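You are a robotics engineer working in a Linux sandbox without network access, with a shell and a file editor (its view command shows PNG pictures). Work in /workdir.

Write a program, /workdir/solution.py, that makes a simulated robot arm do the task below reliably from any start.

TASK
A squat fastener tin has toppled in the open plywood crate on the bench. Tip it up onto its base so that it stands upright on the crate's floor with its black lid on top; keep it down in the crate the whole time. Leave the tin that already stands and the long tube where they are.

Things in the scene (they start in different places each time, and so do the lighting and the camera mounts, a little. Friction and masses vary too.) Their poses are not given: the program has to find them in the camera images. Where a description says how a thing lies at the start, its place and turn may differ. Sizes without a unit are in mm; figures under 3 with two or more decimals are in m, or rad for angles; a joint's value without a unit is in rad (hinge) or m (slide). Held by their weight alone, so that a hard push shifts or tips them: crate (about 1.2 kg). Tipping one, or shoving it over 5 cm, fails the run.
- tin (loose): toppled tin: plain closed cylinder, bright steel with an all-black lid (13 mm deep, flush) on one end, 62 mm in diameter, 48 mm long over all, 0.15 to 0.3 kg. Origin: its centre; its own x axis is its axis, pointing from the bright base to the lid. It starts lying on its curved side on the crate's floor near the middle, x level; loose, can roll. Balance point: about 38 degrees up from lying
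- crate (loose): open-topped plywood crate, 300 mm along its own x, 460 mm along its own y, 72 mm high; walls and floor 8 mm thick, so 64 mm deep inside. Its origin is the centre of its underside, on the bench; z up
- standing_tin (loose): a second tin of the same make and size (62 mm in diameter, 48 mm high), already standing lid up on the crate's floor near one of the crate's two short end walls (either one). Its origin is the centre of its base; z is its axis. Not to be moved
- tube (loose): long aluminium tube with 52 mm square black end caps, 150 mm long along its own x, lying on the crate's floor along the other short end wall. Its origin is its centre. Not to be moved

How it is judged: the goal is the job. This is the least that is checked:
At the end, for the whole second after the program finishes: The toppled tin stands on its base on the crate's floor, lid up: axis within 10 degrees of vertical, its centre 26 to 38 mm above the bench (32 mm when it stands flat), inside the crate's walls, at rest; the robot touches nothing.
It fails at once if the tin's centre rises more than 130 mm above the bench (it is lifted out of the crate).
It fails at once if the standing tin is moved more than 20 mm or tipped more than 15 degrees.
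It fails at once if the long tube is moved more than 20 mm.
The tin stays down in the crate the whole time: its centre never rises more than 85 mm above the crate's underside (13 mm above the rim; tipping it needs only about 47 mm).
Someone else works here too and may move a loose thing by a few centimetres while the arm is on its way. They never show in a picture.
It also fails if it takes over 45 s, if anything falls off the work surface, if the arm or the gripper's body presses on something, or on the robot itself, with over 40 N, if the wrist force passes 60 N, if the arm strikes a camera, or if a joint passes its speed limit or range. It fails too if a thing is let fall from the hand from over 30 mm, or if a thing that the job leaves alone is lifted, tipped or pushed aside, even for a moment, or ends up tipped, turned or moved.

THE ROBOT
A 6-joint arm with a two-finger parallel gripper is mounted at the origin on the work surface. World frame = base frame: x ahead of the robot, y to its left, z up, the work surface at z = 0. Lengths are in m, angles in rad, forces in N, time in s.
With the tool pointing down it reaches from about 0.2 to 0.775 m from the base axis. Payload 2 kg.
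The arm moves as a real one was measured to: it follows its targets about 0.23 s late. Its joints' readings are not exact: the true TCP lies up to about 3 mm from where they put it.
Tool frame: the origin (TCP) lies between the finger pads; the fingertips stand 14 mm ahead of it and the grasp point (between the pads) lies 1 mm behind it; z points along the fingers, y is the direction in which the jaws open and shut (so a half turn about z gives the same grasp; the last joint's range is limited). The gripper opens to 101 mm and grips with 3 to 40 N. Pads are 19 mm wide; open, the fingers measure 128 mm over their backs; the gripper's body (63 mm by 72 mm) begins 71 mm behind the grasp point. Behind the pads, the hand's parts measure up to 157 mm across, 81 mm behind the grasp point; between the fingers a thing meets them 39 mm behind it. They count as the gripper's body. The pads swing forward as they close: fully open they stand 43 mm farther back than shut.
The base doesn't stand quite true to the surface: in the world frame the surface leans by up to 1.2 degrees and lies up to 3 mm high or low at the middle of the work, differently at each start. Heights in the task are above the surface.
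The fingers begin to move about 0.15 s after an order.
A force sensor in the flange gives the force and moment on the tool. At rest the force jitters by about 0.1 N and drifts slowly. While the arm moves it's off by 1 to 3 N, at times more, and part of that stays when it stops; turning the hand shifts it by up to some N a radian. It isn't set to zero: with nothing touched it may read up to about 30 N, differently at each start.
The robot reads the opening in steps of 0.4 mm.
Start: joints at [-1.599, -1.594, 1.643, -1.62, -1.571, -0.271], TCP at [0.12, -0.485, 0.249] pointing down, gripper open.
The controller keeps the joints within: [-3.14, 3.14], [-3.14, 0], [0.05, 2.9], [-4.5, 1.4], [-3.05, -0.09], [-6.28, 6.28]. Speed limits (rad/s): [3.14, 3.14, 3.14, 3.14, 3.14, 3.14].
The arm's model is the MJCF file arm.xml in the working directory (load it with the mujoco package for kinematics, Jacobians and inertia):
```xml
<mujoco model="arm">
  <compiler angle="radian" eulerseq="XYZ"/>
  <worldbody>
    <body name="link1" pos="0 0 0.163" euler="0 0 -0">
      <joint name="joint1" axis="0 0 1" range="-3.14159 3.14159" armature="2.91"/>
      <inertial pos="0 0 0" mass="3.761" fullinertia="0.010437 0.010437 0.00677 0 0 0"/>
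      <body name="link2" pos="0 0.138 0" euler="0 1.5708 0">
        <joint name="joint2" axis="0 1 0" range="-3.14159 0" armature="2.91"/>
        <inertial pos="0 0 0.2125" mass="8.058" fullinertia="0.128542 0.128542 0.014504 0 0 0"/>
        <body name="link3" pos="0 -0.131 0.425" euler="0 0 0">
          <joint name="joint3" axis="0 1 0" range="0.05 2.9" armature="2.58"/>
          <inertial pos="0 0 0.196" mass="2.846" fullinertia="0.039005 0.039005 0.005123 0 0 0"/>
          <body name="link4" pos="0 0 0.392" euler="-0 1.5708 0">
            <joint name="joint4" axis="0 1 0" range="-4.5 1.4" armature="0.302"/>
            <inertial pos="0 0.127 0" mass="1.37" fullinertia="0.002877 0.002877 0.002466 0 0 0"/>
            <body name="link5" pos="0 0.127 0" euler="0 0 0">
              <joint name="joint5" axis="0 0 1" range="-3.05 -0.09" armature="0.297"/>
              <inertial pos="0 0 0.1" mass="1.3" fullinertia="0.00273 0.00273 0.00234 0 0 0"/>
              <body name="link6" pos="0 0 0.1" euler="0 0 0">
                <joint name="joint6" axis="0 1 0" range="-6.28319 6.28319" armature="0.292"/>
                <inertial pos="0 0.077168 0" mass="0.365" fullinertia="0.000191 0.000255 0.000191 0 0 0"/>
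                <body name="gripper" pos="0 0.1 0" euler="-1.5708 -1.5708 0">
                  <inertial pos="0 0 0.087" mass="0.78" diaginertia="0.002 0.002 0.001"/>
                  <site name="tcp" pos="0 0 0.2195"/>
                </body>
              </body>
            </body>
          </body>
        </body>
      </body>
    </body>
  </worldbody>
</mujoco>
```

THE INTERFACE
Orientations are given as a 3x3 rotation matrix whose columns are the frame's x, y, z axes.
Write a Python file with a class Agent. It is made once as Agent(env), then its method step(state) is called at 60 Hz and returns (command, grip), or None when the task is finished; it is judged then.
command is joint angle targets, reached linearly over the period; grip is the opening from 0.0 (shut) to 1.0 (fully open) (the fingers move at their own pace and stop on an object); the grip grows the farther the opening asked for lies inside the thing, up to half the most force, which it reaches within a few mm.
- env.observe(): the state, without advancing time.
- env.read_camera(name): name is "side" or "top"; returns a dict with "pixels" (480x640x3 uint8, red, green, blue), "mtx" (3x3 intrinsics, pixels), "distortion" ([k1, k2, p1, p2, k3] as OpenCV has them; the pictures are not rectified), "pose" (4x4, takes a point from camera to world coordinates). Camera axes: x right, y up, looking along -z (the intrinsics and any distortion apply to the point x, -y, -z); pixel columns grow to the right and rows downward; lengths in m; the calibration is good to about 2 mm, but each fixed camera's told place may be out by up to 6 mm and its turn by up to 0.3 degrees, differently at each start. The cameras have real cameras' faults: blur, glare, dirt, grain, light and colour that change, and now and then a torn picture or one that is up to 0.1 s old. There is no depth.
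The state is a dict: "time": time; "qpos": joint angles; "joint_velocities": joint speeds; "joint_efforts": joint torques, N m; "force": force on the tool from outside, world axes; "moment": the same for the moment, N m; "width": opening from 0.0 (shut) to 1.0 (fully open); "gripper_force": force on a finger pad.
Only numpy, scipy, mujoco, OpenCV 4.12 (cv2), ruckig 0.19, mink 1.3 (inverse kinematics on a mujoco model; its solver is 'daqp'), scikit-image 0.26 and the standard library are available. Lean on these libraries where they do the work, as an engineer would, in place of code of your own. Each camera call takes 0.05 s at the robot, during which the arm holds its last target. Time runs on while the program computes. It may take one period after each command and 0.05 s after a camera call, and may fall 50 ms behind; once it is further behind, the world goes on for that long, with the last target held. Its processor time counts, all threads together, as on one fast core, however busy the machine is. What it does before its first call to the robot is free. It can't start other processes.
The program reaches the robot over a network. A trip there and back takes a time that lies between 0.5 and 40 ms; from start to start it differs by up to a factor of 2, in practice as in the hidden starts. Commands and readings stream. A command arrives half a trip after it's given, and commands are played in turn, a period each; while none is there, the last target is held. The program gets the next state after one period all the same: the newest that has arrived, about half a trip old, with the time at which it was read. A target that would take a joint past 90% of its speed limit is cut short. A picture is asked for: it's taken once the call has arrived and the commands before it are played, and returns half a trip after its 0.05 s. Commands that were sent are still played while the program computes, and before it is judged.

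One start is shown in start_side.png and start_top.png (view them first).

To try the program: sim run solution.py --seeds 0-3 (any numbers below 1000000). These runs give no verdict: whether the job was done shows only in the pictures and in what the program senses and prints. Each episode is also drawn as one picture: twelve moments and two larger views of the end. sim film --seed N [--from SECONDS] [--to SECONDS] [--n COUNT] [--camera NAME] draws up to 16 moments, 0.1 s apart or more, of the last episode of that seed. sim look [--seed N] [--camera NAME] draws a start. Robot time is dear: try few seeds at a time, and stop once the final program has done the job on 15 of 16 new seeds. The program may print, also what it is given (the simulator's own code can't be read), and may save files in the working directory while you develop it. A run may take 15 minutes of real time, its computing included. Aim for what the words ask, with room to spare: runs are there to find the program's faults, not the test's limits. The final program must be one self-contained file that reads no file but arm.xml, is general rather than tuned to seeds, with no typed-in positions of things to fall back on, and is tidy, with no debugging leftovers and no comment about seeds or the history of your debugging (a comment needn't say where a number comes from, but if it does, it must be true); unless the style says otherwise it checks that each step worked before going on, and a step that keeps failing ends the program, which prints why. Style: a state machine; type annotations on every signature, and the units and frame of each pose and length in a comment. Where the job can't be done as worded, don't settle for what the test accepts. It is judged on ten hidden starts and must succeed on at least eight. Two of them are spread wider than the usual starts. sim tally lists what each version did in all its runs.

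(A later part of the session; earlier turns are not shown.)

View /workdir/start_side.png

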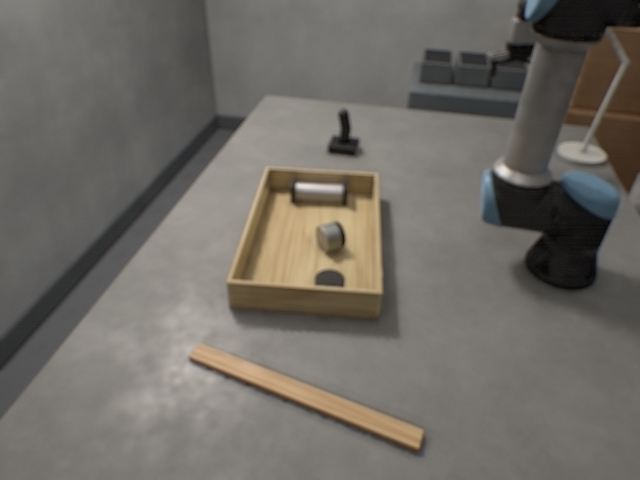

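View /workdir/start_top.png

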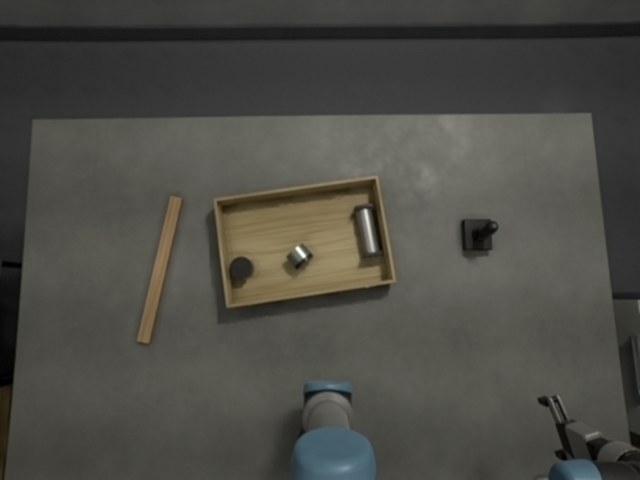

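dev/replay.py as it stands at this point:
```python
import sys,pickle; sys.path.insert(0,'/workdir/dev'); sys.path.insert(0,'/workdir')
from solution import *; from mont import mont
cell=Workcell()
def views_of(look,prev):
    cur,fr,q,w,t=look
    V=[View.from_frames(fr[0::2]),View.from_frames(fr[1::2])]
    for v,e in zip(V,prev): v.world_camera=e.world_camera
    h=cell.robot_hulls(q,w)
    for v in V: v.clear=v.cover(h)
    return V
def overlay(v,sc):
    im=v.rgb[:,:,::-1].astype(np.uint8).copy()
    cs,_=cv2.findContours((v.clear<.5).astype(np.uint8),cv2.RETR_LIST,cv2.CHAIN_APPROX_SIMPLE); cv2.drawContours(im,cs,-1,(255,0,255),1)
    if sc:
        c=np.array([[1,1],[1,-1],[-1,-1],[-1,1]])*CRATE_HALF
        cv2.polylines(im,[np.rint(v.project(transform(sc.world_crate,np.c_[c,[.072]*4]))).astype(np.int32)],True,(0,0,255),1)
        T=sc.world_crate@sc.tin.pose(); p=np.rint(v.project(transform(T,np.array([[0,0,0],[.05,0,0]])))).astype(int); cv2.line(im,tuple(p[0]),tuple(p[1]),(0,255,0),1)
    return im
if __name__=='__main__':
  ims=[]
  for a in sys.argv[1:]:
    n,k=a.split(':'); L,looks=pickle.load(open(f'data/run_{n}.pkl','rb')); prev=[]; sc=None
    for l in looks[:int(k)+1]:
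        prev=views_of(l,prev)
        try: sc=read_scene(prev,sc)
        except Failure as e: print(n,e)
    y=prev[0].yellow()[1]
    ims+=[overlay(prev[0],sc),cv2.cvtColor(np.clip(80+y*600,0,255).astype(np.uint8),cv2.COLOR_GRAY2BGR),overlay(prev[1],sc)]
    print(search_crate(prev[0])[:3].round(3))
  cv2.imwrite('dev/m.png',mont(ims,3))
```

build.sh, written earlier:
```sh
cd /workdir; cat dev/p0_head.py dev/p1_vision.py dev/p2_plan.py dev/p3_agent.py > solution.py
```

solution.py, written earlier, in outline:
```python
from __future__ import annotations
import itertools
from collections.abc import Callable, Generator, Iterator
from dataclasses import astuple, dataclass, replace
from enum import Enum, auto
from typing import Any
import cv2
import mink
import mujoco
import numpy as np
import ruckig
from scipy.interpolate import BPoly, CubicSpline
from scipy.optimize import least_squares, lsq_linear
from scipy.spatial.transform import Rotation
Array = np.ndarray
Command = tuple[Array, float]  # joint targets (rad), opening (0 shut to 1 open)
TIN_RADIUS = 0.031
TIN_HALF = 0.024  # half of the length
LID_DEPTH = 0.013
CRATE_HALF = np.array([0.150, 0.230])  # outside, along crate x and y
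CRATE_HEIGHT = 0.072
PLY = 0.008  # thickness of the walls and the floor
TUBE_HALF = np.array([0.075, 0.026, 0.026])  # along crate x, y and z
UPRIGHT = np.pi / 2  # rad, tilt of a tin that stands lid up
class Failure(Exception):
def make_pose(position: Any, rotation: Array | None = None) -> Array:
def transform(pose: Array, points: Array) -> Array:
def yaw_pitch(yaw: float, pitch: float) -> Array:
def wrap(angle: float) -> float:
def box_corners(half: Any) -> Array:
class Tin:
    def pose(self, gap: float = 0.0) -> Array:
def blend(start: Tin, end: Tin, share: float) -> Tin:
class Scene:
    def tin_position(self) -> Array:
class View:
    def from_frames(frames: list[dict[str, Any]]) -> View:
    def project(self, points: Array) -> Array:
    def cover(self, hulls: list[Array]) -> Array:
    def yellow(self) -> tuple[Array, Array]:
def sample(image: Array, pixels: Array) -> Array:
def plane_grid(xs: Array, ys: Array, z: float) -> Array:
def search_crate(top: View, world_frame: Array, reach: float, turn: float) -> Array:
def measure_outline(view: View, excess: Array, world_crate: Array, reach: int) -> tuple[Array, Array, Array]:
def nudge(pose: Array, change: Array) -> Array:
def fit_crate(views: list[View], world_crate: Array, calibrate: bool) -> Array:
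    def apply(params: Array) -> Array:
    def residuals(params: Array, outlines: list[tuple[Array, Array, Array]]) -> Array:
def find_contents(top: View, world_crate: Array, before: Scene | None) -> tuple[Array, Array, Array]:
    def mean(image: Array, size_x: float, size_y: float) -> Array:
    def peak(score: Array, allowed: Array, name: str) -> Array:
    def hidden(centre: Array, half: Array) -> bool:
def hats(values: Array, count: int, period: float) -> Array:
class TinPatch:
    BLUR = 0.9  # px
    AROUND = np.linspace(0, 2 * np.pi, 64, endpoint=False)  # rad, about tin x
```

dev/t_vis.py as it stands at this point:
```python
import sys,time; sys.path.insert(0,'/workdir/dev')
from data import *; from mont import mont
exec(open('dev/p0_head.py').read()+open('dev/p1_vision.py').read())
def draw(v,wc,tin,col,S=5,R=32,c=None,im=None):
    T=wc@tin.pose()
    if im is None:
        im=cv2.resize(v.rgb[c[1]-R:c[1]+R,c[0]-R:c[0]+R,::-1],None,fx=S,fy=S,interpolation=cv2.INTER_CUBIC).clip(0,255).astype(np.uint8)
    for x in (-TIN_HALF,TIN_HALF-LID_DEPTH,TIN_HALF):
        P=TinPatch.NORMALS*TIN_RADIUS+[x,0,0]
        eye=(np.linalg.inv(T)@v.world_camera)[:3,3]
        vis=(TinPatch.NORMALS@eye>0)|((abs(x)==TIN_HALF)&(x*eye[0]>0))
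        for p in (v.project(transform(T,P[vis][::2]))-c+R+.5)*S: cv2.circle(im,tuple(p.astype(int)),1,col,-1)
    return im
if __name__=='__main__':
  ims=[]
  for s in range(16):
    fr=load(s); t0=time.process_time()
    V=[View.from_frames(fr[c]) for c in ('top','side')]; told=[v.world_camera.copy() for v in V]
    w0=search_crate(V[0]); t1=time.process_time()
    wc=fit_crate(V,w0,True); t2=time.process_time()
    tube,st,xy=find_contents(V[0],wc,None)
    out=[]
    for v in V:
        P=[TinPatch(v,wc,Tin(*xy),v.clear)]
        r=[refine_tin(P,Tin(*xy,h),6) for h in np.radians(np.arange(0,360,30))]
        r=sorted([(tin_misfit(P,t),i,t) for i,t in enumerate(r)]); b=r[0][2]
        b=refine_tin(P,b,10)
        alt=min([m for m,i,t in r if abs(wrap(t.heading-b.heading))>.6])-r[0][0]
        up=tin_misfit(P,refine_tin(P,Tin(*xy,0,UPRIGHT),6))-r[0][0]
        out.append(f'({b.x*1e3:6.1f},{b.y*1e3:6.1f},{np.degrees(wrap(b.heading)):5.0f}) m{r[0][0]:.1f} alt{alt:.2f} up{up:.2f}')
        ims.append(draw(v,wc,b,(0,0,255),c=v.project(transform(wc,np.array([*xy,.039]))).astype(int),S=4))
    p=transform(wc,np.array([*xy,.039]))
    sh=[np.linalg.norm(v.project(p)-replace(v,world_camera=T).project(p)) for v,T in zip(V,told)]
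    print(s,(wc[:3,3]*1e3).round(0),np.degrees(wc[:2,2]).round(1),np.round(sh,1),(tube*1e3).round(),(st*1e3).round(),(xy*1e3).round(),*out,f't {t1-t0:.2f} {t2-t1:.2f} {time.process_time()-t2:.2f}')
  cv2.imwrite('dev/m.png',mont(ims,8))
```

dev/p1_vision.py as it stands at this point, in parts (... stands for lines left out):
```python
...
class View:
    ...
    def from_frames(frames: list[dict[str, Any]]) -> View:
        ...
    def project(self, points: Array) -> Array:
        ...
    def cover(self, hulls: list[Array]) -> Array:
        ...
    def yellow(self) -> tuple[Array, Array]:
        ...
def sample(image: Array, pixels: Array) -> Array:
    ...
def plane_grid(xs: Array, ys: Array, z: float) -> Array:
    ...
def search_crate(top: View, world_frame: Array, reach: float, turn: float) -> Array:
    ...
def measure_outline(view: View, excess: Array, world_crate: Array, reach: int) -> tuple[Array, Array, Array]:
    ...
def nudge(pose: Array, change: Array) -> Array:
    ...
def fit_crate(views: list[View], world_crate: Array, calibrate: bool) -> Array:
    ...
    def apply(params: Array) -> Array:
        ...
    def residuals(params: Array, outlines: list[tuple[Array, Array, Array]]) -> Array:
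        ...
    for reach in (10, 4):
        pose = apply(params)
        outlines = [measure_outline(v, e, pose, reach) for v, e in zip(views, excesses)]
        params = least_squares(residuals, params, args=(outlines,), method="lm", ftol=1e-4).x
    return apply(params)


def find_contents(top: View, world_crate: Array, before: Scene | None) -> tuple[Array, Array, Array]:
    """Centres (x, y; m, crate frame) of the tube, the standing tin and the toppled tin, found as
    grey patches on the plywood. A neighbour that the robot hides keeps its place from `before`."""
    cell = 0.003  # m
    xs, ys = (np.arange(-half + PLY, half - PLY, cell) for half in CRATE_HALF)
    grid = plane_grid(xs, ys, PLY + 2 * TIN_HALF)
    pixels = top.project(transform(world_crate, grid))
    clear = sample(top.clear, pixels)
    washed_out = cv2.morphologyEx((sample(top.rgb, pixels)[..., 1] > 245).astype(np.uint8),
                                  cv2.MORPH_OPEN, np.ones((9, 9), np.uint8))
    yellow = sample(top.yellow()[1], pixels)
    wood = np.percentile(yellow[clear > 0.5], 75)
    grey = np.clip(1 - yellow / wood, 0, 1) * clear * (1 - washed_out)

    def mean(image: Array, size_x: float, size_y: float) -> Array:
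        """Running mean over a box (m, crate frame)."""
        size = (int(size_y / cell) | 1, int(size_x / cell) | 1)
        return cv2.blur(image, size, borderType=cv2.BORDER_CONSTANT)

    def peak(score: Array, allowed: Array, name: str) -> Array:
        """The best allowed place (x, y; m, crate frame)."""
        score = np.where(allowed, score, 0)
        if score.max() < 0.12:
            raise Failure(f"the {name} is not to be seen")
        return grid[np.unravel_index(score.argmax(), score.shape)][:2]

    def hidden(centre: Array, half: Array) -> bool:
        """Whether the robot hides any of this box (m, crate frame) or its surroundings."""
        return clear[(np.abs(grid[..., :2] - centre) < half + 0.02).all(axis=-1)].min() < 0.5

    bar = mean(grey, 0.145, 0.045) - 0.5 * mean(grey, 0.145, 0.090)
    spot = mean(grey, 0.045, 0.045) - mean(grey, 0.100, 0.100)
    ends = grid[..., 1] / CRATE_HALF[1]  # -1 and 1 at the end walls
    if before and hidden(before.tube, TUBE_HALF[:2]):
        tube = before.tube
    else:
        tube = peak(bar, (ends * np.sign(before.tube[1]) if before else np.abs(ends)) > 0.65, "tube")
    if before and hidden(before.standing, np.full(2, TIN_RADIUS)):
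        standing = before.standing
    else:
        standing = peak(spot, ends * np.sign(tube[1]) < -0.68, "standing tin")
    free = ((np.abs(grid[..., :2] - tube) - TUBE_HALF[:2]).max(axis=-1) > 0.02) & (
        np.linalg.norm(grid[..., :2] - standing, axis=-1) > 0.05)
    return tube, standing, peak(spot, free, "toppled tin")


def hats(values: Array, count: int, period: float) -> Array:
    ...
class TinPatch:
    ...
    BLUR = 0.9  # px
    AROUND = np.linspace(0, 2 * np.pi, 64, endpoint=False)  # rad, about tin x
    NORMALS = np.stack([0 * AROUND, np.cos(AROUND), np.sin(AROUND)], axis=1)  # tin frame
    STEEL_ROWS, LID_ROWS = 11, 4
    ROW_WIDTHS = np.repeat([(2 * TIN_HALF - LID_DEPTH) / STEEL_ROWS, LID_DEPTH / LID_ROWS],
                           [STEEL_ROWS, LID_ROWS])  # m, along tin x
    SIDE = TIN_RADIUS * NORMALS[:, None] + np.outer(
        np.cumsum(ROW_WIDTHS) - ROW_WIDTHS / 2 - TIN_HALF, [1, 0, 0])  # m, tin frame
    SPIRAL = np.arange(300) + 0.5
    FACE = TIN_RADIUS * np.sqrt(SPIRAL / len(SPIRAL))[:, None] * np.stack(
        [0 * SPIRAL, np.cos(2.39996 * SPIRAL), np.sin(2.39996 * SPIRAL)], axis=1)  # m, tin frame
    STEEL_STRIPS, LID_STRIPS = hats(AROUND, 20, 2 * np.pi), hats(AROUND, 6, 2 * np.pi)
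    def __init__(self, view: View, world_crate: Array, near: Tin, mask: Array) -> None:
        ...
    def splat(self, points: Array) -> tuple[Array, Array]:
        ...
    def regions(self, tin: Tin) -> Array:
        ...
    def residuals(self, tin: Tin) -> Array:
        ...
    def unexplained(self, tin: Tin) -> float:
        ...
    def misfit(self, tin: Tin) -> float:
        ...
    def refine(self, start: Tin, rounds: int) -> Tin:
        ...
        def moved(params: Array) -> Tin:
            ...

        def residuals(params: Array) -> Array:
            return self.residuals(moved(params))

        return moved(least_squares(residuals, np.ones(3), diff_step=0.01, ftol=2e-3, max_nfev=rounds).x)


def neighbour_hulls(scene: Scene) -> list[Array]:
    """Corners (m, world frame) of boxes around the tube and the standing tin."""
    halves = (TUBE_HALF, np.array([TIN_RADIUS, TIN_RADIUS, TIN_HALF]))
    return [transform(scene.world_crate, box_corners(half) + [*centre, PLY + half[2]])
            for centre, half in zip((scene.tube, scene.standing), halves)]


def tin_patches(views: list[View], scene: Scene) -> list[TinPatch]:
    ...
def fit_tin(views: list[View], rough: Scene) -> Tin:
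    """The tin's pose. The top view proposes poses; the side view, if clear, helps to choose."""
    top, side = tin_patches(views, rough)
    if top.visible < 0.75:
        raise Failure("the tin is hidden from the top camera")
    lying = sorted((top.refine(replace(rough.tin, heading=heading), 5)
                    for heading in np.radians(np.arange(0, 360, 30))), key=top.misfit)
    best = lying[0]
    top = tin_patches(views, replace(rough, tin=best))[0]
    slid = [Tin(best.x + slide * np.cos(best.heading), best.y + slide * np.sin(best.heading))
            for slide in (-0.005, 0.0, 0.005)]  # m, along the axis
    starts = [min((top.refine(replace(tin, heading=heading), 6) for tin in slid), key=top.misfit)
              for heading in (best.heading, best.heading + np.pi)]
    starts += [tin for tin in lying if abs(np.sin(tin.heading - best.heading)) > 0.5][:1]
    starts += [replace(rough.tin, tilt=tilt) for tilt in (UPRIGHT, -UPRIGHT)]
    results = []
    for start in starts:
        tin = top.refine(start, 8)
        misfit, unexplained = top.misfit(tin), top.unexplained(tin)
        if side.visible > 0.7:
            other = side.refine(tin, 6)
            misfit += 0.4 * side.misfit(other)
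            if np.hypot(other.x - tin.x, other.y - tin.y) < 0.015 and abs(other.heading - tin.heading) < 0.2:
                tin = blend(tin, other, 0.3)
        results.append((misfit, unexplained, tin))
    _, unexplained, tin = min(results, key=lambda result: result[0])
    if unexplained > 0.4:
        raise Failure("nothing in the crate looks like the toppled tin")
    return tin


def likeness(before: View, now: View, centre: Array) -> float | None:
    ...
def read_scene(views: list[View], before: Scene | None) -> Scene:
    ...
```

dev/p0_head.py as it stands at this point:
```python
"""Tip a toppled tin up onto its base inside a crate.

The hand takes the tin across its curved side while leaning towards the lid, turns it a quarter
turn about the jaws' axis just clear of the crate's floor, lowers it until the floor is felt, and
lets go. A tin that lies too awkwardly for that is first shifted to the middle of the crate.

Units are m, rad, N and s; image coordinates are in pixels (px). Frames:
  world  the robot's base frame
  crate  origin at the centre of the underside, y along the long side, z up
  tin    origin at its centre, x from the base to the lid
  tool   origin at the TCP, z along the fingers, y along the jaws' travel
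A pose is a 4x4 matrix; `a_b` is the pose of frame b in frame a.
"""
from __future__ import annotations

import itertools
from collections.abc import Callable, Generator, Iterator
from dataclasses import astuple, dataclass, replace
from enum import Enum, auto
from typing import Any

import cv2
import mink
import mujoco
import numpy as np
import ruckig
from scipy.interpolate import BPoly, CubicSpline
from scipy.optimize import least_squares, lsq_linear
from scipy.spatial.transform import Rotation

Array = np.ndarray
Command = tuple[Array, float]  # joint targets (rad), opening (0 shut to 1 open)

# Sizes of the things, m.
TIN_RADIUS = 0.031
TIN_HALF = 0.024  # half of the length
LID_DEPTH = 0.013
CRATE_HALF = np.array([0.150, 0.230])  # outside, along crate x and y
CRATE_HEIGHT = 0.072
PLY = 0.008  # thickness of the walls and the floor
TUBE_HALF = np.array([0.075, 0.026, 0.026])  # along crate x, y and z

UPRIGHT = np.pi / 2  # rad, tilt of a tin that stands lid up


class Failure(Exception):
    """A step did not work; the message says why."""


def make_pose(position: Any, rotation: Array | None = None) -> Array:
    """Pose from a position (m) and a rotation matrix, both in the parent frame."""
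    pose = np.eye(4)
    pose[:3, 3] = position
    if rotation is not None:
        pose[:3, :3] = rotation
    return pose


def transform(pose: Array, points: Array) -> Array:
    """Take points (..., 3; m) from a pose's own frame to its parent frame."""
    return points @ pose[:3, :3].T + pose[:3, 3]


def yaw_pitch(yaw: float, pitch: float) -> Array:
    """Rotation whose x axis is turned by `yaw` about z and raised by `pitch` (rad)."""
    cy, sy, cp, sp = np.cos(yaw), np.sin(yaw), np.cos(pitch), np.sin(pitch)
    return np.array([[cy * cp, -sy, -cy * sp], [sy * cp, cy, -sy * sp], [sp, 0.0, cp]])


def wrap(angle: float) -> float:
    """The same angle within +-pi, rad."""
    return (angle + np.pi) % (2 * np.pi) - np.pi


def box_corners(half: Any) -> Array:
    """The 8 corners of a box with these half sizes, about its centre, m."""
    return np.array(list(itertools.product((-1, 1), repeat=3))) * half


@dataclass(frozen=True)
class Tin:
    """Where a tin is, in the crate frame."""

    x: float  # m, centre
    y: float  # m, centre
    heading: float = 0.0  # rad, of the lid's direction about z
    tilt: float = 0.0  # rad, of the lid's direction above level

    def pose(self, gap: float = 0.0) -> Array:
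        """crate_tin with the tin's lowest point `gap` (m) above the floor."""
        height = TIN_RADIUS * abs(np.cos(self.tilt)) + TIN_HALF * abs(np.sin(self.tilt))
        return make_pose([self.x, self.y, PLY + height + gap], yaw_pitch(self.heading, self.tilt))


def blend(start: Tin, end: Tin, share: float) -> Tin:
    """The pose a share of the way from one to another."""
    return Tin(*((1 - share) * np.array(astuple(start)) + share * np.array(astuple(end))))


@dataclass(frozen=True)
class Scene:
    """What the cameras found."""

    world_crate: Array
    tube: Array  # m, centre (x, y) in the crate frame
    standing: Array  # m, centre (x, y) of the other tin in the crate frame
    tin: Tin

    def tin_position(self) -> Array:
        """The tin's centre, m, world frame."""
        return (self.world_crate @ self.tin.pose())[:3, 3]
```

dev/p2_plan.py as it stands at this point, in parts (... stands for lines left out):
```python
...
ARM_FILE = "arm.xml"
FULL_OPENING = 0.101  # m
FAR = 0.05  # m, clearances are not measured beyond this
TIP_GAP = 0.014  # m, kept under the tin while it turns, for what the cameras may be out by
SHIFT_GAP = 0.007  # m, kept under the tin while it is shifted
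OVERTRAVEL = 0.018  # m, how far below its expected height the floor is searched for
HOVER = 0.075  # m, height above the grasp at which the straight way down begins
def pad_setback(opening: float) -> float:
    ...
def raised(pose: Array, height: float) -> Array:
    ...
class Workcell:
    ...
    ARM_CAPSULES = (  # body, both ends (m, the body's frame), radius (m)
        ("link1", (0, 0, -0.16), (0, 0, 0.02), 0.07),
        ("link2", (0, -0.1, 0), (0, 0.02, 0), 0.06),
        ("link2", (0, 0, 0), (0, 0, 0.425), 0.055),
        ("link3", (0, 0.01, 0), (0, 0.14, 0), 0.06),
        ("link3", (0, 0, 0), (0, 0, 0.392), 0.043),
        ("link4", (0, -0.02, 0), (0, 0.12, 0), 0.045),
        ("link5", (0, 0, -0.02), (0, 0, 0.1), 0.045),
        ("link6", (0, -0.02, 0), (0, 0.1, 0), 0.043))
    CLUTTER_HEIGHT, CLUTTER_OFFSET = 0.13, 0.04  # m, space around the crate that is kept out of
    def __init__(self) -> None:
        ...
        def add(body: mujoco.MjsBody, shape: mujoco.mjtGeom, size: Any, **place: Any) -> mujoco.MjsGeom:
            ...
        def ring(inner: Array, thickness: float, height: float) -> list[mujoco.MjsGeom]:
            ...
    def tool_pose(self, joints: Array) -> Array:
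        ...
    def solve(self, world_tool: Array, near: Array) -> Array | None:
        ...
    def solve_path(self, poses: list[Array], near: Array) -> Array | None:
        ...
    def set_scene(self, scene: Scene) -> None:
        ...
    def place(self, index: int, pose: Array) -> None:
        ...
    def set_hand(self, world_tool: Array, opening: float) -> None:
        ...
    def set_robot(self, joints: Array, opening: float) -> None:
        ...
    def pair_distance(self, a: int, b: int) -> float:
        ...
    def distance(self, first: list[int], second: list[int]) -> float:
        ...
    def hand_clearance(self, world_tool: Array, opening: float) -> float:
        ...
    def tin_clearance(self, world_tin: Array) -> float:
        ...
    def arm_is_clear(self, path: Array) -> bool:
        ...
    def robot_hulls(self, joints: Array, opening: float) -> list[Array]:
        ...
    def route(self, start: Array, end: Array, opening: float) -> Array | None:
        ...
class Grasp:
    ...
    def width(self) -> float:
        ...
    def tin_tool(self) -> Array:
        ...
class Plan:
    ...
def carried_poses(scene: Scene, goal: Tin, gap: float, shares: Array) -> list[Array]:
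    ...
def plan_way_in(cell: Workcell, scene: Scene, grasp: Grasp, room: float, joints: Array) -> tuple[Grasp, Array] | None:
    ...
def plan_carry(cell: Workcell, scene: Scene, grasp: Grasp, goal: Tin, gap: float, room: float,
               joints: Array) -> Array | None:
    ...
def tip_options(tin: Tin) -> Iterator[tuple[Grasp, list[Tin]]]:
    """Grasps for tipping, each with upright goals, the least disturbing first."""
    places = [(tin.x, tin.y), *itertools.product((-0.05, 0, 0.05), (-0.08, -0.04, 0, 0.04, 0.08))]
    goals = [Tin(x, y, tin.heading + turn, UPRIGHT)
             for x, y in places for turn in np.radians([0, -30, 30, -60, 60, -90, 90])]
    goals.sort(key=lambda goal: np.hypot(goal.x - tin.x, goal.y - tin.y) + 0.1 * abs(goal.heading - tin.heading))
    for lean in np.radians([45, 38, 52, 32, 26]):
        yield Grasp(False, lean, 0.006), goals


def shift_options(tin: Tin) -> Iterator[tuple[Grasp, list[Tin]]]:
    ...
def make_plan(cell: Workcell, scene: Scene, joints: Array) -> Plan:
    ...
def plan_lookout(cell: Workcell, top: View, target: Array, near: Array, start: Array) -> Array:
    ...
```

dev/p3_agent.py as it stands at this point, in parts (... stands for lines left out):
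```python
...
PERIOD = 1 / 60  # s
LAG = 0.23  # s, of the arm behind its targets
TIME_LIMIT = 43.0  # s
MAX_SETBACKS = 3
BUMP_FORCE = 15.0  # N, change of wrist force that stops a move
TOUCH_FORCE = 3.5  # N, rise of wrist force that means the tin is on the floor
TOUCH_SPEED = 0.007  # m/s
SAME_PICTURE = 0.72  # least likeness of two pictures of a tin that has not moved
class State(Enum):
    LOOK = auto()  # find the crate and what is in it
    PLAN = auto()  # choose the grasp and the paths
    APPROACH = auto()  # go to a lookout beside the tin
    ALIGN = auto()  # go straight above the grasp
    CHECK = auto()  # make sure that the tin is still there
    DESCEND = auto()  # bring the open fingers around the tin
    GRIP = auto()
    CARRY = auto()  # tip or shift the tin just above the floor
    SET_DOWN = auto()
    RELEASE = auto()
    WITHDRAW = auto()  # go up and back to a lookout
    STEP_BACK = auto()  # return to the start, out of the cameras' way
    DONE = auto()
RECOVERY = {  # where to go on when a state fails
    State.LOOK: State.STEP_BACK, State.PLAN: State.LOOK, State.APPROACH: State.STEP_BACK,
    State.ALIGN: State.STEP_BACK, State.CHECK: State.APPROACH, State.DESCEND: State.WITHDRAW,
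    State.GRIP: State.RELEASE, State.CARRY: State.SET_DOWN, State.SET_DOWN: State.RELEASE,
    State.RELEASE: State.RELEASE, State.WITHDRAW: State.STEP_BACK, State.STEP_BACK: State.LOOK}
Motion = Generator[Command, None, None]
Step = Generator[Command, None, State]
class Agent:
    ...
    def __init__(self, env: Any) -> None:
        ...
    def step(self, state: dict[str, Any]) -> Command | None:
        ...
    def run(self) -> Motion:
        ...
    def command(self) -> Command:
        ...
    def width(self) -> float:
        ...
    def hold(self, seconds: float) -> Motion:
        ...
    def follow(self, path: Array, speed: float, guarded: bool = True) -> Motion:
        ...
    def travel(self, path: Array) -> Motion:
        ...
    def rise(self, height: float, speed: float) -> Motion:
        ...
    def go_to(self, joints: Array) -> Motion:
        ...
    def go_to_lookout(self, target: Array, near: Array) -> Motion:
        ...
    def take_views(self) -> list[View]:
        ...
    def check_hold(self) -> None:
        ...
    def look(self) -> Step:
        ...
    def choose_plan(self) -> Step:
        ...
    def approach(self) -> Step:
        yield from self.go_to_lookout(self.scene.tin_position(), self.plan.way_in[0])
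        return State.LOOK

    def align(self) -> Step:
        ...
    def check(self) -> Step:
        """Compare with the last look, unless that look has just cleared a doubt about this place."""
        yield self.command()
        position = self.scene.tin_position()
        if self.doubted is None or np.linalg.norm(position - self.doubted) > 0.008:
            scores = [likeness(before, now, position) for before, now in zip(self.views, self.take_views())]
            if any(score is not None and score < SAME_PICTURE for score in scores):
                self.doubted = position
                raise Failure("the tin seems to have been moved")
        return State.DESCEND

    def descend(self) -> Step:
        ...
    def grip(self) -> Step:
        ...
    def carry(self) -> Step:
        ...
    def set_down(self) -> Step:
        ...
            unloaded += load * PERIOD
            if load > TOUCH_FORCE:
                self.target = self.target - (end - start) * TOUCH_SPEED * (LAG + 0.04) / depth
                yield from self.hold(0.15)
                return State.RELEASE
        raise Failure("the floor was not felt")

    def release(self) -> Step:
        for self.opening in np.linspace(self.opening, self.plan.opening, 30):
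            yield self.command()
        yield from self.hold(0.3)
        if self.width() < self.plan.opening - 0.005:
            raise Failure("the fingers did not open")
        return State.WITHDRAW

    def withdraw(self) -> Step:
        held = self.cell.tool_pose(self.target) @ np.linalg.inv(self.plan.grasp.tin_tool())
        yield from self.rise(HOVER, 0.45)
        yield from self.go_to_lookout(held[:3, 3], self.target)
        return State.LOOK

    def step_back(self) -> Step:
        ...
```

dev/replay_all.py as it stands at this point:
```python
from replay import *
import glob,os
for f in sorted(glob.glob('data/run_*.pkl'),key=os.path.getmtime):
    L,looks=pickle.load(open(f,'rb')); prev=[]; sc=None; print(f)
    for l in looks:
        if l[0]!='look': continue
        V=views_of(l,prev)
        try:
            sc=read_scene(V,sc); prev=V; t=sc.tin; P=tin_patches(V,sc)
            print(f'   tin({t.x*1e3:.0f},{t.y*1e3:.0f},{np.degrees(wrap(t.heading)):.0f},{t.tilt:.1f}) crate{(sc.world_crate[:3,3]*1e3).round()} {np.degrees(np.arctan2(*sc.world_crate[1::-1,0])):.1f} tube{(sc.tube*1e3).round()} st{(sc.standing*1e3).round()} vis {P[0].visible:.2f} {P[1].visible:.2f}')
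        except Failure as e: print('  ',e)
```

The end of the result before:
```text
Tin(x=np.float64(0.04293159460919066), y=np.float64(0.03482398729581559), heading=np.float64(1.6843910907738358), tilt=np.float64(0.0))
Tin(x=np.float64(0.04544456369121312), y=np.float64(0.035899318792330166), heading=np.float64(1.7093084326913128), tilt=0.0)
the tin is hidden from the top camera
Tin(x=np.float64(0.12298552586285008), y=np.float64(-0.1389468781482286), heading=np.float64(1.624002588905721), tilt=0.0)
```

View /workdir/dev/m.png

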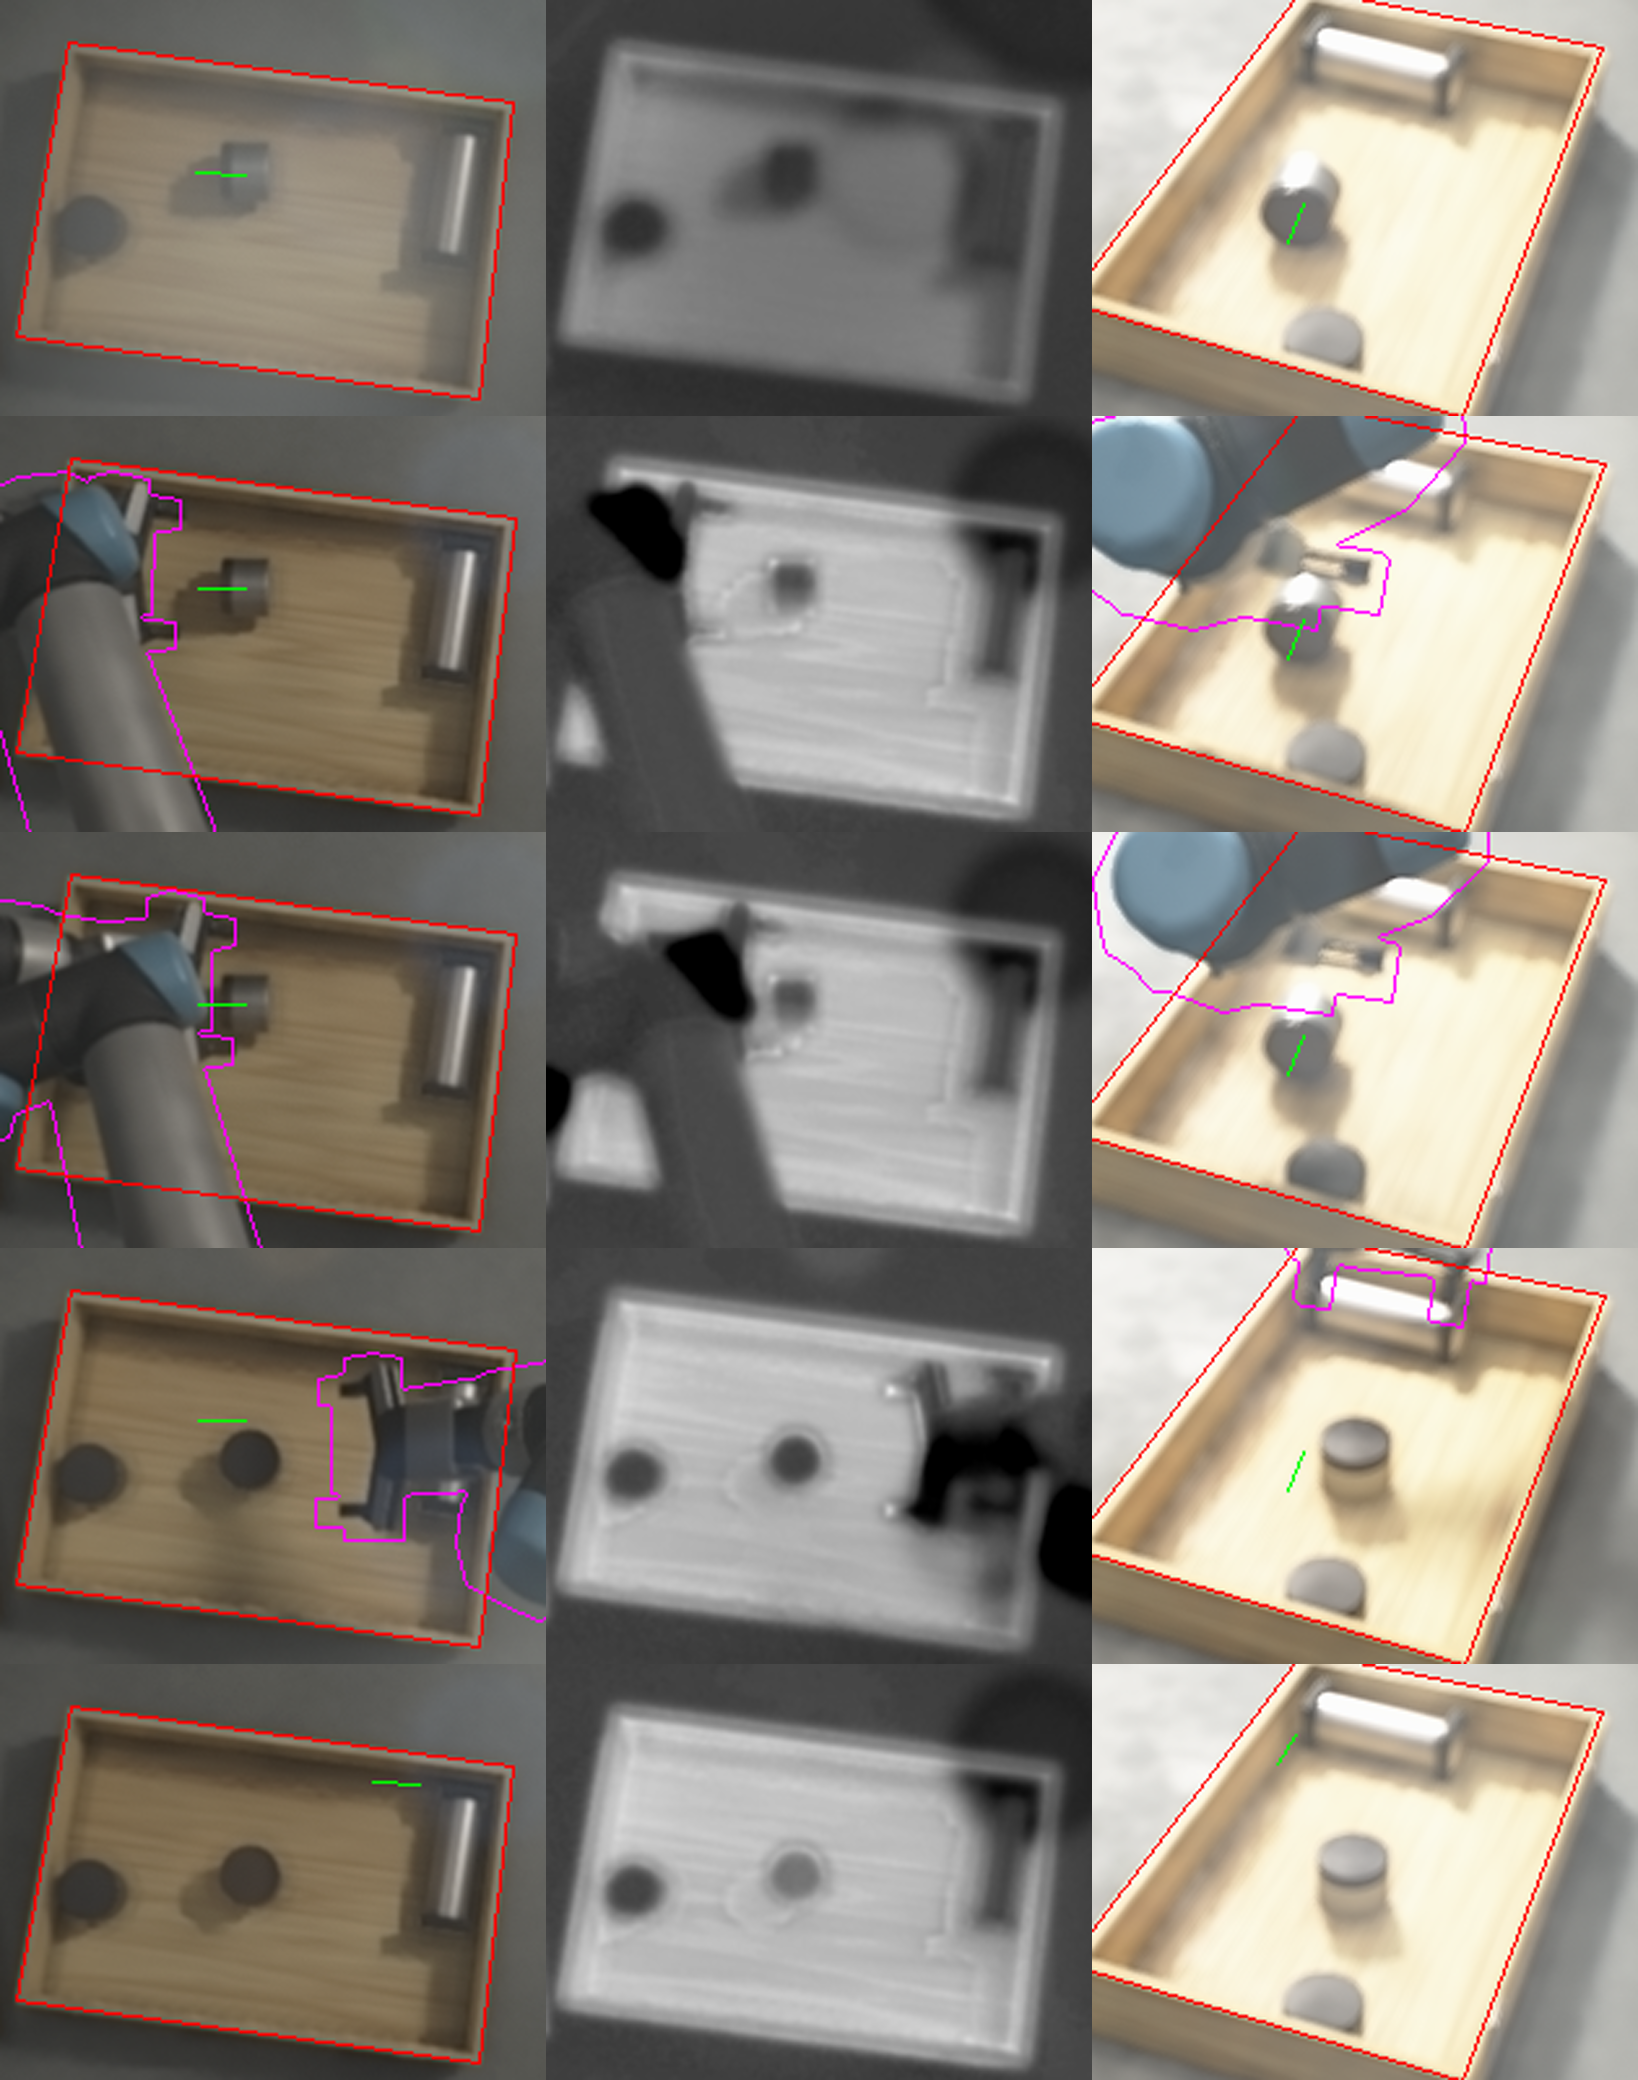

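```bash
cd /workdir; python - <<'E'
s=open('dev/p1_vision.py').read()
def rep(a,b):
    global s
    assert s.count(a)==1,(a,s.count(a)); s=s.replace(a,b)
old=s[s.index("def find_contents("):s.index("def hats(")]
s=s.replace(old,'')
new='''def best_spot(top: View, world_crate: Array, spots: list[Array], poses: list[Tin]) -> Array:
    """Of several spots (x, y; m, crate frame), the one that looks most like a tin in one of the
    given attitudes; lens flare can make a grey spot too."""
    def unexplained(spot: Array) -> float:
        patch = TinPatch(top, world_crate, Tin(*spot), top.clear)
        if patch.visible < 0.5:
            return 1.0
        return min(patch.unexplained(patch.refine(replace(tin, x=spot[0], y=spot[1]), 4)) for tin in poses)

    return min(spots, key=unexplained) if len(spots) > 1 else spots[0]


'''+old
s=s.replace("def neighbour_hulls(",new+"def neighbour_hulls(")
rep("grey patches on the plywood. A neighbour that the robot hides keeps its place from `before`.\"\"\"",
    "grey patches on the plywood. With an earlier scene, the toppled tin is sought near its place\n    there, and a neighbour that the robot hides keeps its place.\"\"\"")
rep(s[s.index("    def peak("):s.index("    def hidden(")],'''    def peaks(score: Array, allowed: Array, name: str) -> list[Array]:
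        """Up to three good allowed places (x, y; m, crate frame), the best first."""
        found = peak_local_max(np.where(allowed, score, 0), min_distance=12, threshold_abs=0.06,
                               threshold_rel=0.35, exclude_border=False, num_peaks=3)
        if len(found) == 0:
            raise Failure(f"the {name} is not to be seen")
        return [grid[i, j, :2] for i, j in found]

    def away(centre: Array) -> Array:
        """Each cell's distance from a point, m, crate frame."""
        return np.linalg.norm(grid[..., :2] - centre, axis=-1)

''')
rep("0.5 * mean(grey, 0.145, 0.090)","mean(grey, 0.145, 0.100)")
rep('''tube = peak(bar, (ends * np.sign(before.tube[1]) if before else np.abs(ends)) > 0.65, "tube")''','''tube = peaks(bar, (ends * np.sign(before.tube[1]) if before else np.abs(ends)) > 0.65, "tube")[0]''')
rep(s[s.index("        standing = peak(spot"):s.index("def neighbour_hulls(")],'''        spots = peaks(spot, fits & (ends * np.sign(tube[1]) < -0.68), "standing tin")
        standing = best_spot(top, world_crate, spots, upright)
    free = fits & (away(standing) > 0.05) & ((np.abs(grid[..., :2] - tube) - TUBE_HALF[:2]).max(axis=-1) > 0.02)
    if before:
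        free &= away(np.array([before.tin.x, before.tin.y])) < 0.1
    lying = [Tin(0, 0, heading) for heading in np.radians(np.arange(0, 360, 45))]
    return tube, standing, best_spot(top, world_crate, peaks(spot, free, "toppled tin"), lying + upright)


''')
rep("    if before and hidden(before.tube","""    fits = (np.abs(grid[..., :2]) < CRATE_HALF - PLY - TIN_HALF).all(axis=-1)
    upright = [Tin(0, 0, tilt=UPRIGHT)]
    if before and hidden(before.tube""")
rep("if unexplained > 0.4:","if unexplained > 0.3:")
open('dev/p1_vision.py','w').write(s)
s=open('dev/p0_head.py').read()
rep("import Rotation\n","import Rotation\nfrom skimage.feature import peak_local_max\n")
open('dev/p0_head.py','w').write(s)
s=open('dev/p2_plan.py').read()
rep("lean, 0.006)","lean, 0.008)")
open('dev/p2_plan.py','w').write(s)
s=open('dev/p3_agent.py').read()
rep('''    def release(self) -> Step:
''','''    def release(self) -> Step:
        """Open the fingers, and from now on expect the tin where they are."""
        world_tin = self.cell.tool_pose(self.target) @ np.linalg.inv(self.plan.grasp.tin_tool())
        x, y = (np.linalg.inv(self.scene.world_crate) @ world_tin)[:2, 3]  # m, crate frame
        self.scene = replace(self.scene, tin=replace(self.scene.tin, x=x, y=y))
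''')
rep("        held = self.cell.tool_pose(self.target) @ np.linalg.inv(self.plan.grasp.tin_tool())\n","")
rep("held[:3, 3]","self.scene.tin_position()")
open('dev/p3_agent.py','w').write(s)
E
sh dev/build.sh; cat > dev/replay_all.py <<'E'
from replay import *
import glob,os,time
import solution as S
ob=S.best_spot
def bs(top,wc,spots,poses):
    r=ob(top,wc,spots,poses)
    if len(spots)>1: print('   (spots',len(poses),np.round(np.array(spots)*1e3).tolist(),'->',(r*1e3).round(),')')
    return r
S.best_spot=bs
for f in sorted(glob.glob('data/run_*.pkl'),key=os.path.getmtime):
    L,looks=pickle.load(open(f,'rb')); prev=[]; sc=None; print(f)
    for l in looks:
        if l[0]!='look': continue
        V=views_of(l,prev)
        rel=[x for x in L if x[0]=='release' and x[1]['time']<l[4]]
        if rel:
            p=(np.linalg.inv(sc.world_crate)@cell.tool_pose(rel[-1][2][0]))[:2,3]; sc=replace(sc,tin=Tin(*p))
        try:
            sc=read_scene(V,sc); prev=V; t=sc.tin; P=tin_patches(V,sc)
            print(f'   tin({t.x*1e3:.0f},{t.y*1e3:.0f},{np.degrees(wrap(t.heading)):.0f},{t.tilt:.1f}) tube{(sc.tube*1e3).round()} st{(sc.standing*1e3).round()} u{P[0].unexplained(t):.2f}')
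        except Failure as e: print('  ',e)
E
export OPENBLAS_NUM_THREADS=1; python dev/replay_all.py;  python dev/t_looks.py | cut -c1-70 | paste - -
```

```text
data/run_a02e6e.pkl
   tin(41,68,-150,0.0) tube[-16. 180.] st[   8. -189.] u0.05
   tin(40,68,-150,0.0) tube[-16. 183.] st[   8. -189.] u0.05
   tin(-3,1,-1,1.6) tube[-16. 183.] st[   8. -189.] u0.03
data/run_9df013.pkl
   tin(49,-32,163,0.0) tube[ -31. -180.] st[ 17. 183.] u0.06
   tin(48,-32,163,0.0) tube[ -31. -177.] st[ 17. 186.] u0.06
   tin(-48,-5,0,1.6) tube[ -31. -177.] st[ 17. 183.] u0.07
data/run_594535.pkl
   tin(50,-9,38,0.0) tube[-10. 180.] st[  56. -180.] u0.06
   tin(51,-9,38,0.0) tube[-13. 180.] st[  56. -180.] u0.07
   tin(43,1,-0,1.6) tube[-10. 180.] st[  56. -180.] u0.06
data/run_8a1cf5.pkl
   tin(24,-78,-105,0.0) tube[  38. -180.] st[-10. 183.] u0.08
   tin(24,-78,-106,0.0) tube[  38. -180.] st[-10. 183.] u0.09
   tin(19,-85,-1,1.6) tube[  38. -180.] st[-10. 183.] u0.04
   tin(20,-85,-0,1.6) tube[  38. -180.] st[-10. 183.] u0.05
   tin(20,-85,-0,1.6) tube[  38. -180.] st[-10. 183.] u0.04
   tin(19,-85,-0,1.6) tube[  38. -180.] st[-10. 183.] u0.05
data/run_c00a3b.pkl
   tin(-73,-56,-108,0.0) tube[  29. -183.] st[-49. 186.] u0.09
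   tin(-73,-55,-108,0.0) tube[  29. -183.] st[-49. 186.] u0.07
   tin(2,-1,-90,0.0) tube[  29. -183.] st[-49. 186.] u0.09
   tin(1,-1,-90,0.0) tube[  29. -183.] st[-49. 186.] u0.08
   tin(-1,-2,1,1.6) tube[  29. -183.] st[-49. 186.] u0.04
data/run_ed95e1.pkl
   tin(-72,-24,164,0.0) tube[ -61. -180.] st[-31. 180.] u0.10
   tin(-73,-25,163,0.0) tube[ -61. -180.] st[-31. 180.] u0.12
   tin(-7,-9,91,0.0) tube[ -61. -180.] st[-31. 180.] u0.10
   tin(-9,-8,91,0.0) tube[ -61. -180.] st[-31. 180.] u0.10
   tin(-13,-10,1,1.6) tube[ -61. -180.] st[-31. 180.] u0.04
data/run_1eb785.pkl
   tin(61,79,-57,0.0) tube[-28. 177.] st[  44. -183.] u0.11
   tin(62,80,-57,0.0) tube[-25. 180.] st[  44. -183.] u0.11
   tin(3,-1,-89,0.0) tube[-25. 177.] st[  44. -183.] u0.11
   tin(1,-3,2,1.6) tube[-25. 177.] st[  44. -183.] u0.05
data/run_e35460.pkl
   tin(-23,-69,13,0.0) tube[-40. 174.] st[  62. -180.] u0.10
   tin(-24,-70,12,0.0) tube[-34. 174.] st[  62. -180.] u0.10
   tin(-1,-77,0,1.6) tube[-43. 174.] st[  62. -180.] u0.04
data/run_14461e.pkl
   tin(-52,-74,-88,0.0) tube[  8. 180.] st[ -13. -180.] u0.09
   tin(-53,-74,-88,0.0) tube[  8. 180.] st[ -13. -180.] u0.11
   tin(-52,-76,0,1.6) tube[  8. 180.] st[ -13. -180.] u0.04
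data/run_7668ef.pkl
   tin(-33,-76,3,0.0) tube[ 11. 180.] st[  68. -183.] u0.08
   tin(-34,-76,3,0.0) tube[ 11. 177.] st[  68. -183.] u0.08
   tin(1,-79,1,1.6) tube[ 14. 180.] st[  68. -183.] u0.05
data/run_525611.pkl
   (spots 9 [[44.0, -36.0], [-109.0, 102.0], [71.0, 36.0]] -> [ 44. -36.] )
   tin(42,-42,-142,0.0) tube[-25. 180.] st[ -70. -183.] u0.10
   (spots 9 [[44.0, -36.0], [8.0, -117.0]] -> [ 44. -36.] )
   tin(42,-42,-143,0.0) tube[-25. 180.] st[ -70. -183.] u0.10
   tin(4,-35,-8,1.6) tube[-25. 180.] st[ -70. -183.] u0.05
data/run_b0590c.pkl
   tin(-1,-57,-56,0.0) tube[  5. 180.] st[ -10. -180.] u0.11
   tin(-1,-57,-54,0.0) tube[  5. 180.] st[ -10. -180.] u0.12
   tin(-2,-59,0,1.6) tube[  5. 180.] st[ -10. -180.] u0.04
data/run_acad1f.pkl
   tin(51,44,-81,0.0) tube[ 11. 183.] st[  -7. -183.] u0.11
   tin(52,44,-79,0.0) tube[ 11. 183.] st[  -7. -183.] u0.10
   tin(-4,4,1,1.6) tube[ 11. 183.] st[  -7. -183.] u0.04
data/run_c6378c.pkl
   tin(-58,-60,-80,0.0) tube[-43. 183.] st[  59. -180.] u0.09
   tin(-58,-61,-80,0.0) tube[-46. 183.] st[  59. -180.] u0.11
   tin(-57,-62,1,1.6) tube[-46. 183.] st[  62. -180.] u0.04
data/run_e84acd.pkl
   tin(36,-46,-139,0.0) tube[ -37. -180.] st[-10. 186.] u0.10
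   tin(36,-46,-139,0.0) tube[ -37. -180.] st[-10. 183.] u0.10
   tin(0,-45,2,1.6) tube[ -37. -180.] st[-10. 183.] u0.06
data/run_23b401.pkl
   (spots 9 [[41.0, 36.0], [116.0, -45.0], [-112.0, -198.0]] -> [41. 36.] )
   tin(43,35,97,0.0) tube[  53. -192.] st[-34. 183.] u0.14
   tin(45,36,98,0.0) tube[  50. -189.] st[-34. 183.] u0.12
   tin(4,22,2,1.6) tube[  50. -189.] st[-34. 183.] u0.04
   tin(4,23,0,1.6) tube[  56. -192.] st[-34. 183.] u0.05
   tin(4,23,1,1.6) tube[  56. -192.] st[-34. 183.] u0.05
   tin(4,23,0,1.6) tube[  56. -192.] st[-34. 183.] u0.05
data/run_5fd4d6.pkl
   (spots 9 [[11.0, -39.0], [-118.0, 24.0]] -> [ 11. -39.] )
   tin(9,-41,119,0.0) tube[ -19. -183.] st[ 41. 186.] u0.05
   tin(8,-40,120,0.0) tube[ -19. -183.] st[ 41. 186.] u0.05
   tin(6,-40,-3,1.6) tube[ -19. -183.] st[ 38. 186.] u0.04
data/run_009f0d.pkl
   tin(-75,96,100,0.0) tube[-58. 171.] st[  32. -189.] u0.16
   tin(-76,96,101,0.0) tube[-58. 171.] st[  32. -189.] u0.21
   tin(4,-1,90,0.0) tube[-58. 171.] st[  32. -189.] u0.12
   (spots 9 [[5.0, -9.0], [-82.0, -42.0]] -> [ 5. -9.] )
   tin(6,5,2,1.6) tube[-58. 174.] st[  32. -189.] u0.10
1000 [683.  67.] -8 [-37. 180.] [   2. -177.] (-37,-12,0.0) u0.07 flip	1001 [557.  44.] 9 [ -58. -186.] [ 26. 183.] (-41,-26,0.0) u0.07 flip0
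1002 [ 476. -109.] -4 [  56. -180.] [-16. 186.] (48,-11,0.0) u0.08 fli	1003 [646. -30.] -2 [ -55. -174.] [ 11. 183.] (15,-92,0.0) u0.06 flip2
1004 [474.  18.] -1 [-49. 180.] [ -37. -180.] (16,-4,0.0) u0.11 flip1.	1005 [651.  94.] 6 [  35. -186.] [ 14. 186.] (-14,4,0.0) u0.08 flip1.7
1006 [480. 141.] -8 [-46. 183.] [  29. -186.] (33,-40,0.0) u0.10 flip0	1007 [541. -30.] -8 [ 56. 189.] [ -25. -183.] (59,72,0.0) u0.07 flip1.
1008 [510.  30.] 13 [ -37. -180.] [-10. 186.] (32,-43,0.0) u0.09 flip1	1009 [561.  14.] 8 [  23. -180.] [ 47. 186.] (-61,-37,0.0) u0.07 flip1
1010 [466.   2.] 13 [-49. 186.] [ -67. -183.] (25,96,0.0) u0.05 flip1.	1011 [598. -54.] -12 [ -4. 180.] [  74. -183.] (69,-3,0.0) u0.07 flip1
1012 [476.  19.] 10 [-16. 180.] [  77. -180.] (-53,61,0.0) u0.08 flip2	1013 [583. -55.] -2 [  44. -180.] [ 47. 186.] (2,28,0.0) u0.10 flip1.7
1014 [520.   3.] 15 [  14. -180.] [-19. 183.] (39,-43,0.0) u0.15 flip1	1015 [634.  54.] -12 [ -34. -183.] [ 44. 183.] (26,15,0.0) u0.07 flip1
1016 [497. -86.] 3 [ 29. 183.] [  29. -180.] (-30,44,0.0) u0.08 flip1.	1017 [585.  60.] 4 [ 29. 177.] [ -31. -183.] (70,62,0.0) u0.06 flip2.3
1018 [ 481. -118.] 8 [  -4. -177.] [-40. 183.] (16,25,0.0) u0.07 flip0	1019 [657. -80.] 11 [-22. 180.] [  -4. -186.] (-75,45,0.0) u0.10 flip1
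1020 [636.  -7.] 5 [-49. 186.] [  29. -183.] (48,1,0.0) u0.08 flip1.77	1021 [ 493. -172.] -9 [ -7. 186.] [ -13. -180.] (-34,-79,0.0) u0.06 fl
1022 [565.  61.] 6 [ -55. -171.] [ 41. 195.] (10,-75,0.0) u0.07 flip1.	1023 [532. 160.] 6 [-22. 177.] [  29. -180.] (-31,-80,0.0) u0.08 flip2
1024 [ 538. -123.] 12 [  29. -180.] [ 47. 180.] (67,44,0.0) u0.12 flip	1025 [552. 113.] -7 [ -4. 180.] [  14. -180.] (-34,-57,0.0) u0.06 flip
1026 [540.  -1.] -14 [  29. -183.] [ 41. 177.] (55,-64,0.0) u0.10 flip	1027 [702. -47.] -7 [ 38. 186.] [  38. -180.] (-28,53,0.0) u0.09 flip1
1028 [563.  79.] -9 [  26. -186.] [-37. 183.] (16,45,0.0) u0.06 flip1.	1029 [481. 119.] -7 [  56. -192.] [-34. 186.] (44,36,0.0) u0.13 flip0.
1030 [544.  68.] 12 [ 14. 180.] [  74. -180.] (-5,58,0.0) u0.09 flip1.	1031 [518. 102.] 7 [-22. 183.] [  56. -186.] (14,-70,0.0) u0.06 flip1.
1032 [505.  -4.] 5 [-58. 174.] [  32. -189.] (-77,93,0.0) u0.09 flip2.	1033 [552. 152.] 5 [-34. 177.] [ -16. -186.] (45,69,0.0) u0.05 flip2.2
1034 [594. -10.] 14 [  -1. -177.] [-22. 186.] (4,85,0.0) u0.08 flip1.3	1035 [635.  56.] 14 [  35. -183.] [-25. 186.] (52,-90,0.0) u0.04 flip2
1036 [619.  73.] -13 [  29. -180.] [ 17. 189.] (36,12,0.0) u0.07 flip1	1037 [629.  38.] -3 [ 41. 183.] [ -31. -186.] (-45,39,0.0) u0.07 flip1
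1038 [622. -91.] -3 [  59. -183.] [-40. 186.] (-51,22,0.0) u0.06 flip2	1039 [681. -64.] 8 [  38. -177.] [-37. 183.] (-70,46,0.0) u0.10 flip1.
1040 [610. -85.] 5 [   2. -180.] [ 35. 183.] (-67,-48,0.0) u0.11 flip1	1041 [611. 102.] -2 [  56. -180.] [-31. 183.] (1,-74,0.0) u0.07 flip1.
1042 [670.  28.] 6 [ 38. 174.] [ -43. -183.] (35,-66,0.0) u0.05 flip1.	1043 [ 472. -124.] 10 [ -1. 177.] [ -19. -180.] (19,-25,0.0) u0.10 fli
1044 [473. -54.] 13 [  8. 183.] [  23. -183.] (84,-46,0.0) u0.08 flip1	1045 [578. -86.] 3 [-52. 183.] [ -64. -180.] (4,39,0.0) u0.05 flip1.80
1046 [492. 121.] -2 [-16. 180.] [  26. -183.] (70,10,0.0) u0.07 flip1.	1047 [565.  37.] 4 [  62. -180.] [ 38. 177.] (-9,-60,0.0) u0.08 flip1.
1048 [ 520. -105.] -7 [ -19. -183.] [ 38. 186.] (8,-41,0.0) u0.05 flip	1049 [575. -13.] 8 [  44. -183.] [ 29. 183.] (-54,116,0.0) u0.08 flip2
1050 [491.  49.] -12 [ -40. -180.] [-16. 183.] (-58,71,0.0) u0.08 flip	1051 [647.   0.] -10 [  56. -186.] [-49. 186.] (52,98,0.0) u0.08 flip1
1052 [612. -98.] 13 [-25. 183.] [ -55. -180.] (41,-44,0.0) u0.06 flip2	1053 [714.  -3.] -10 [  5. 183.] [  62. -183.] (17,20,0.0) u0.06 flip2
1054 [609.  -2.] 8 [ 53. 186.] [ -31. -183.] (4,38,0.0) u0.11 flip0.62	1055 [ 596. -143.] -4 [ 23. 186.] [ -13. -186.] (-59,-90,0.0) u0.08 fl
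1056 [ 502. -125.] 2 [-28. 180.] [  11. -180.] (-23,-64,0.0) u0.06 fli	1057 [ 619. -134.] 6 [  32. -180.] [ 38. 183.] (-47,-46,0.0) u0.07 fli
1058 [450. -67.] 9 [ 41. 174.] [ -79. -180.] (43,-60,0.0) u0.08 flip1.	1059 [573.  65.] -3 [-28. 180.] [  -4. -180.] (64,-12,0.0) u0.10 flip2
1060 [ 618. -138.] -1 [ 17. 183.] [   5. -177.] (-32,-85,0.0) u0.05 fl	1061 [519. 128.] -8 [ -70. -186.] [ -1. 189.] (-71,54,0.0) u0.08 flip1
1062 [ 637. -139.] -5 [  44. -174.] [-28. 180.] (-20,-70,0.0) u0.06 fl	1063 [615. 130.] 13 [  53. -177.] [ 17. 183.] (8,-79,0.0) u0.06 flip1.
```

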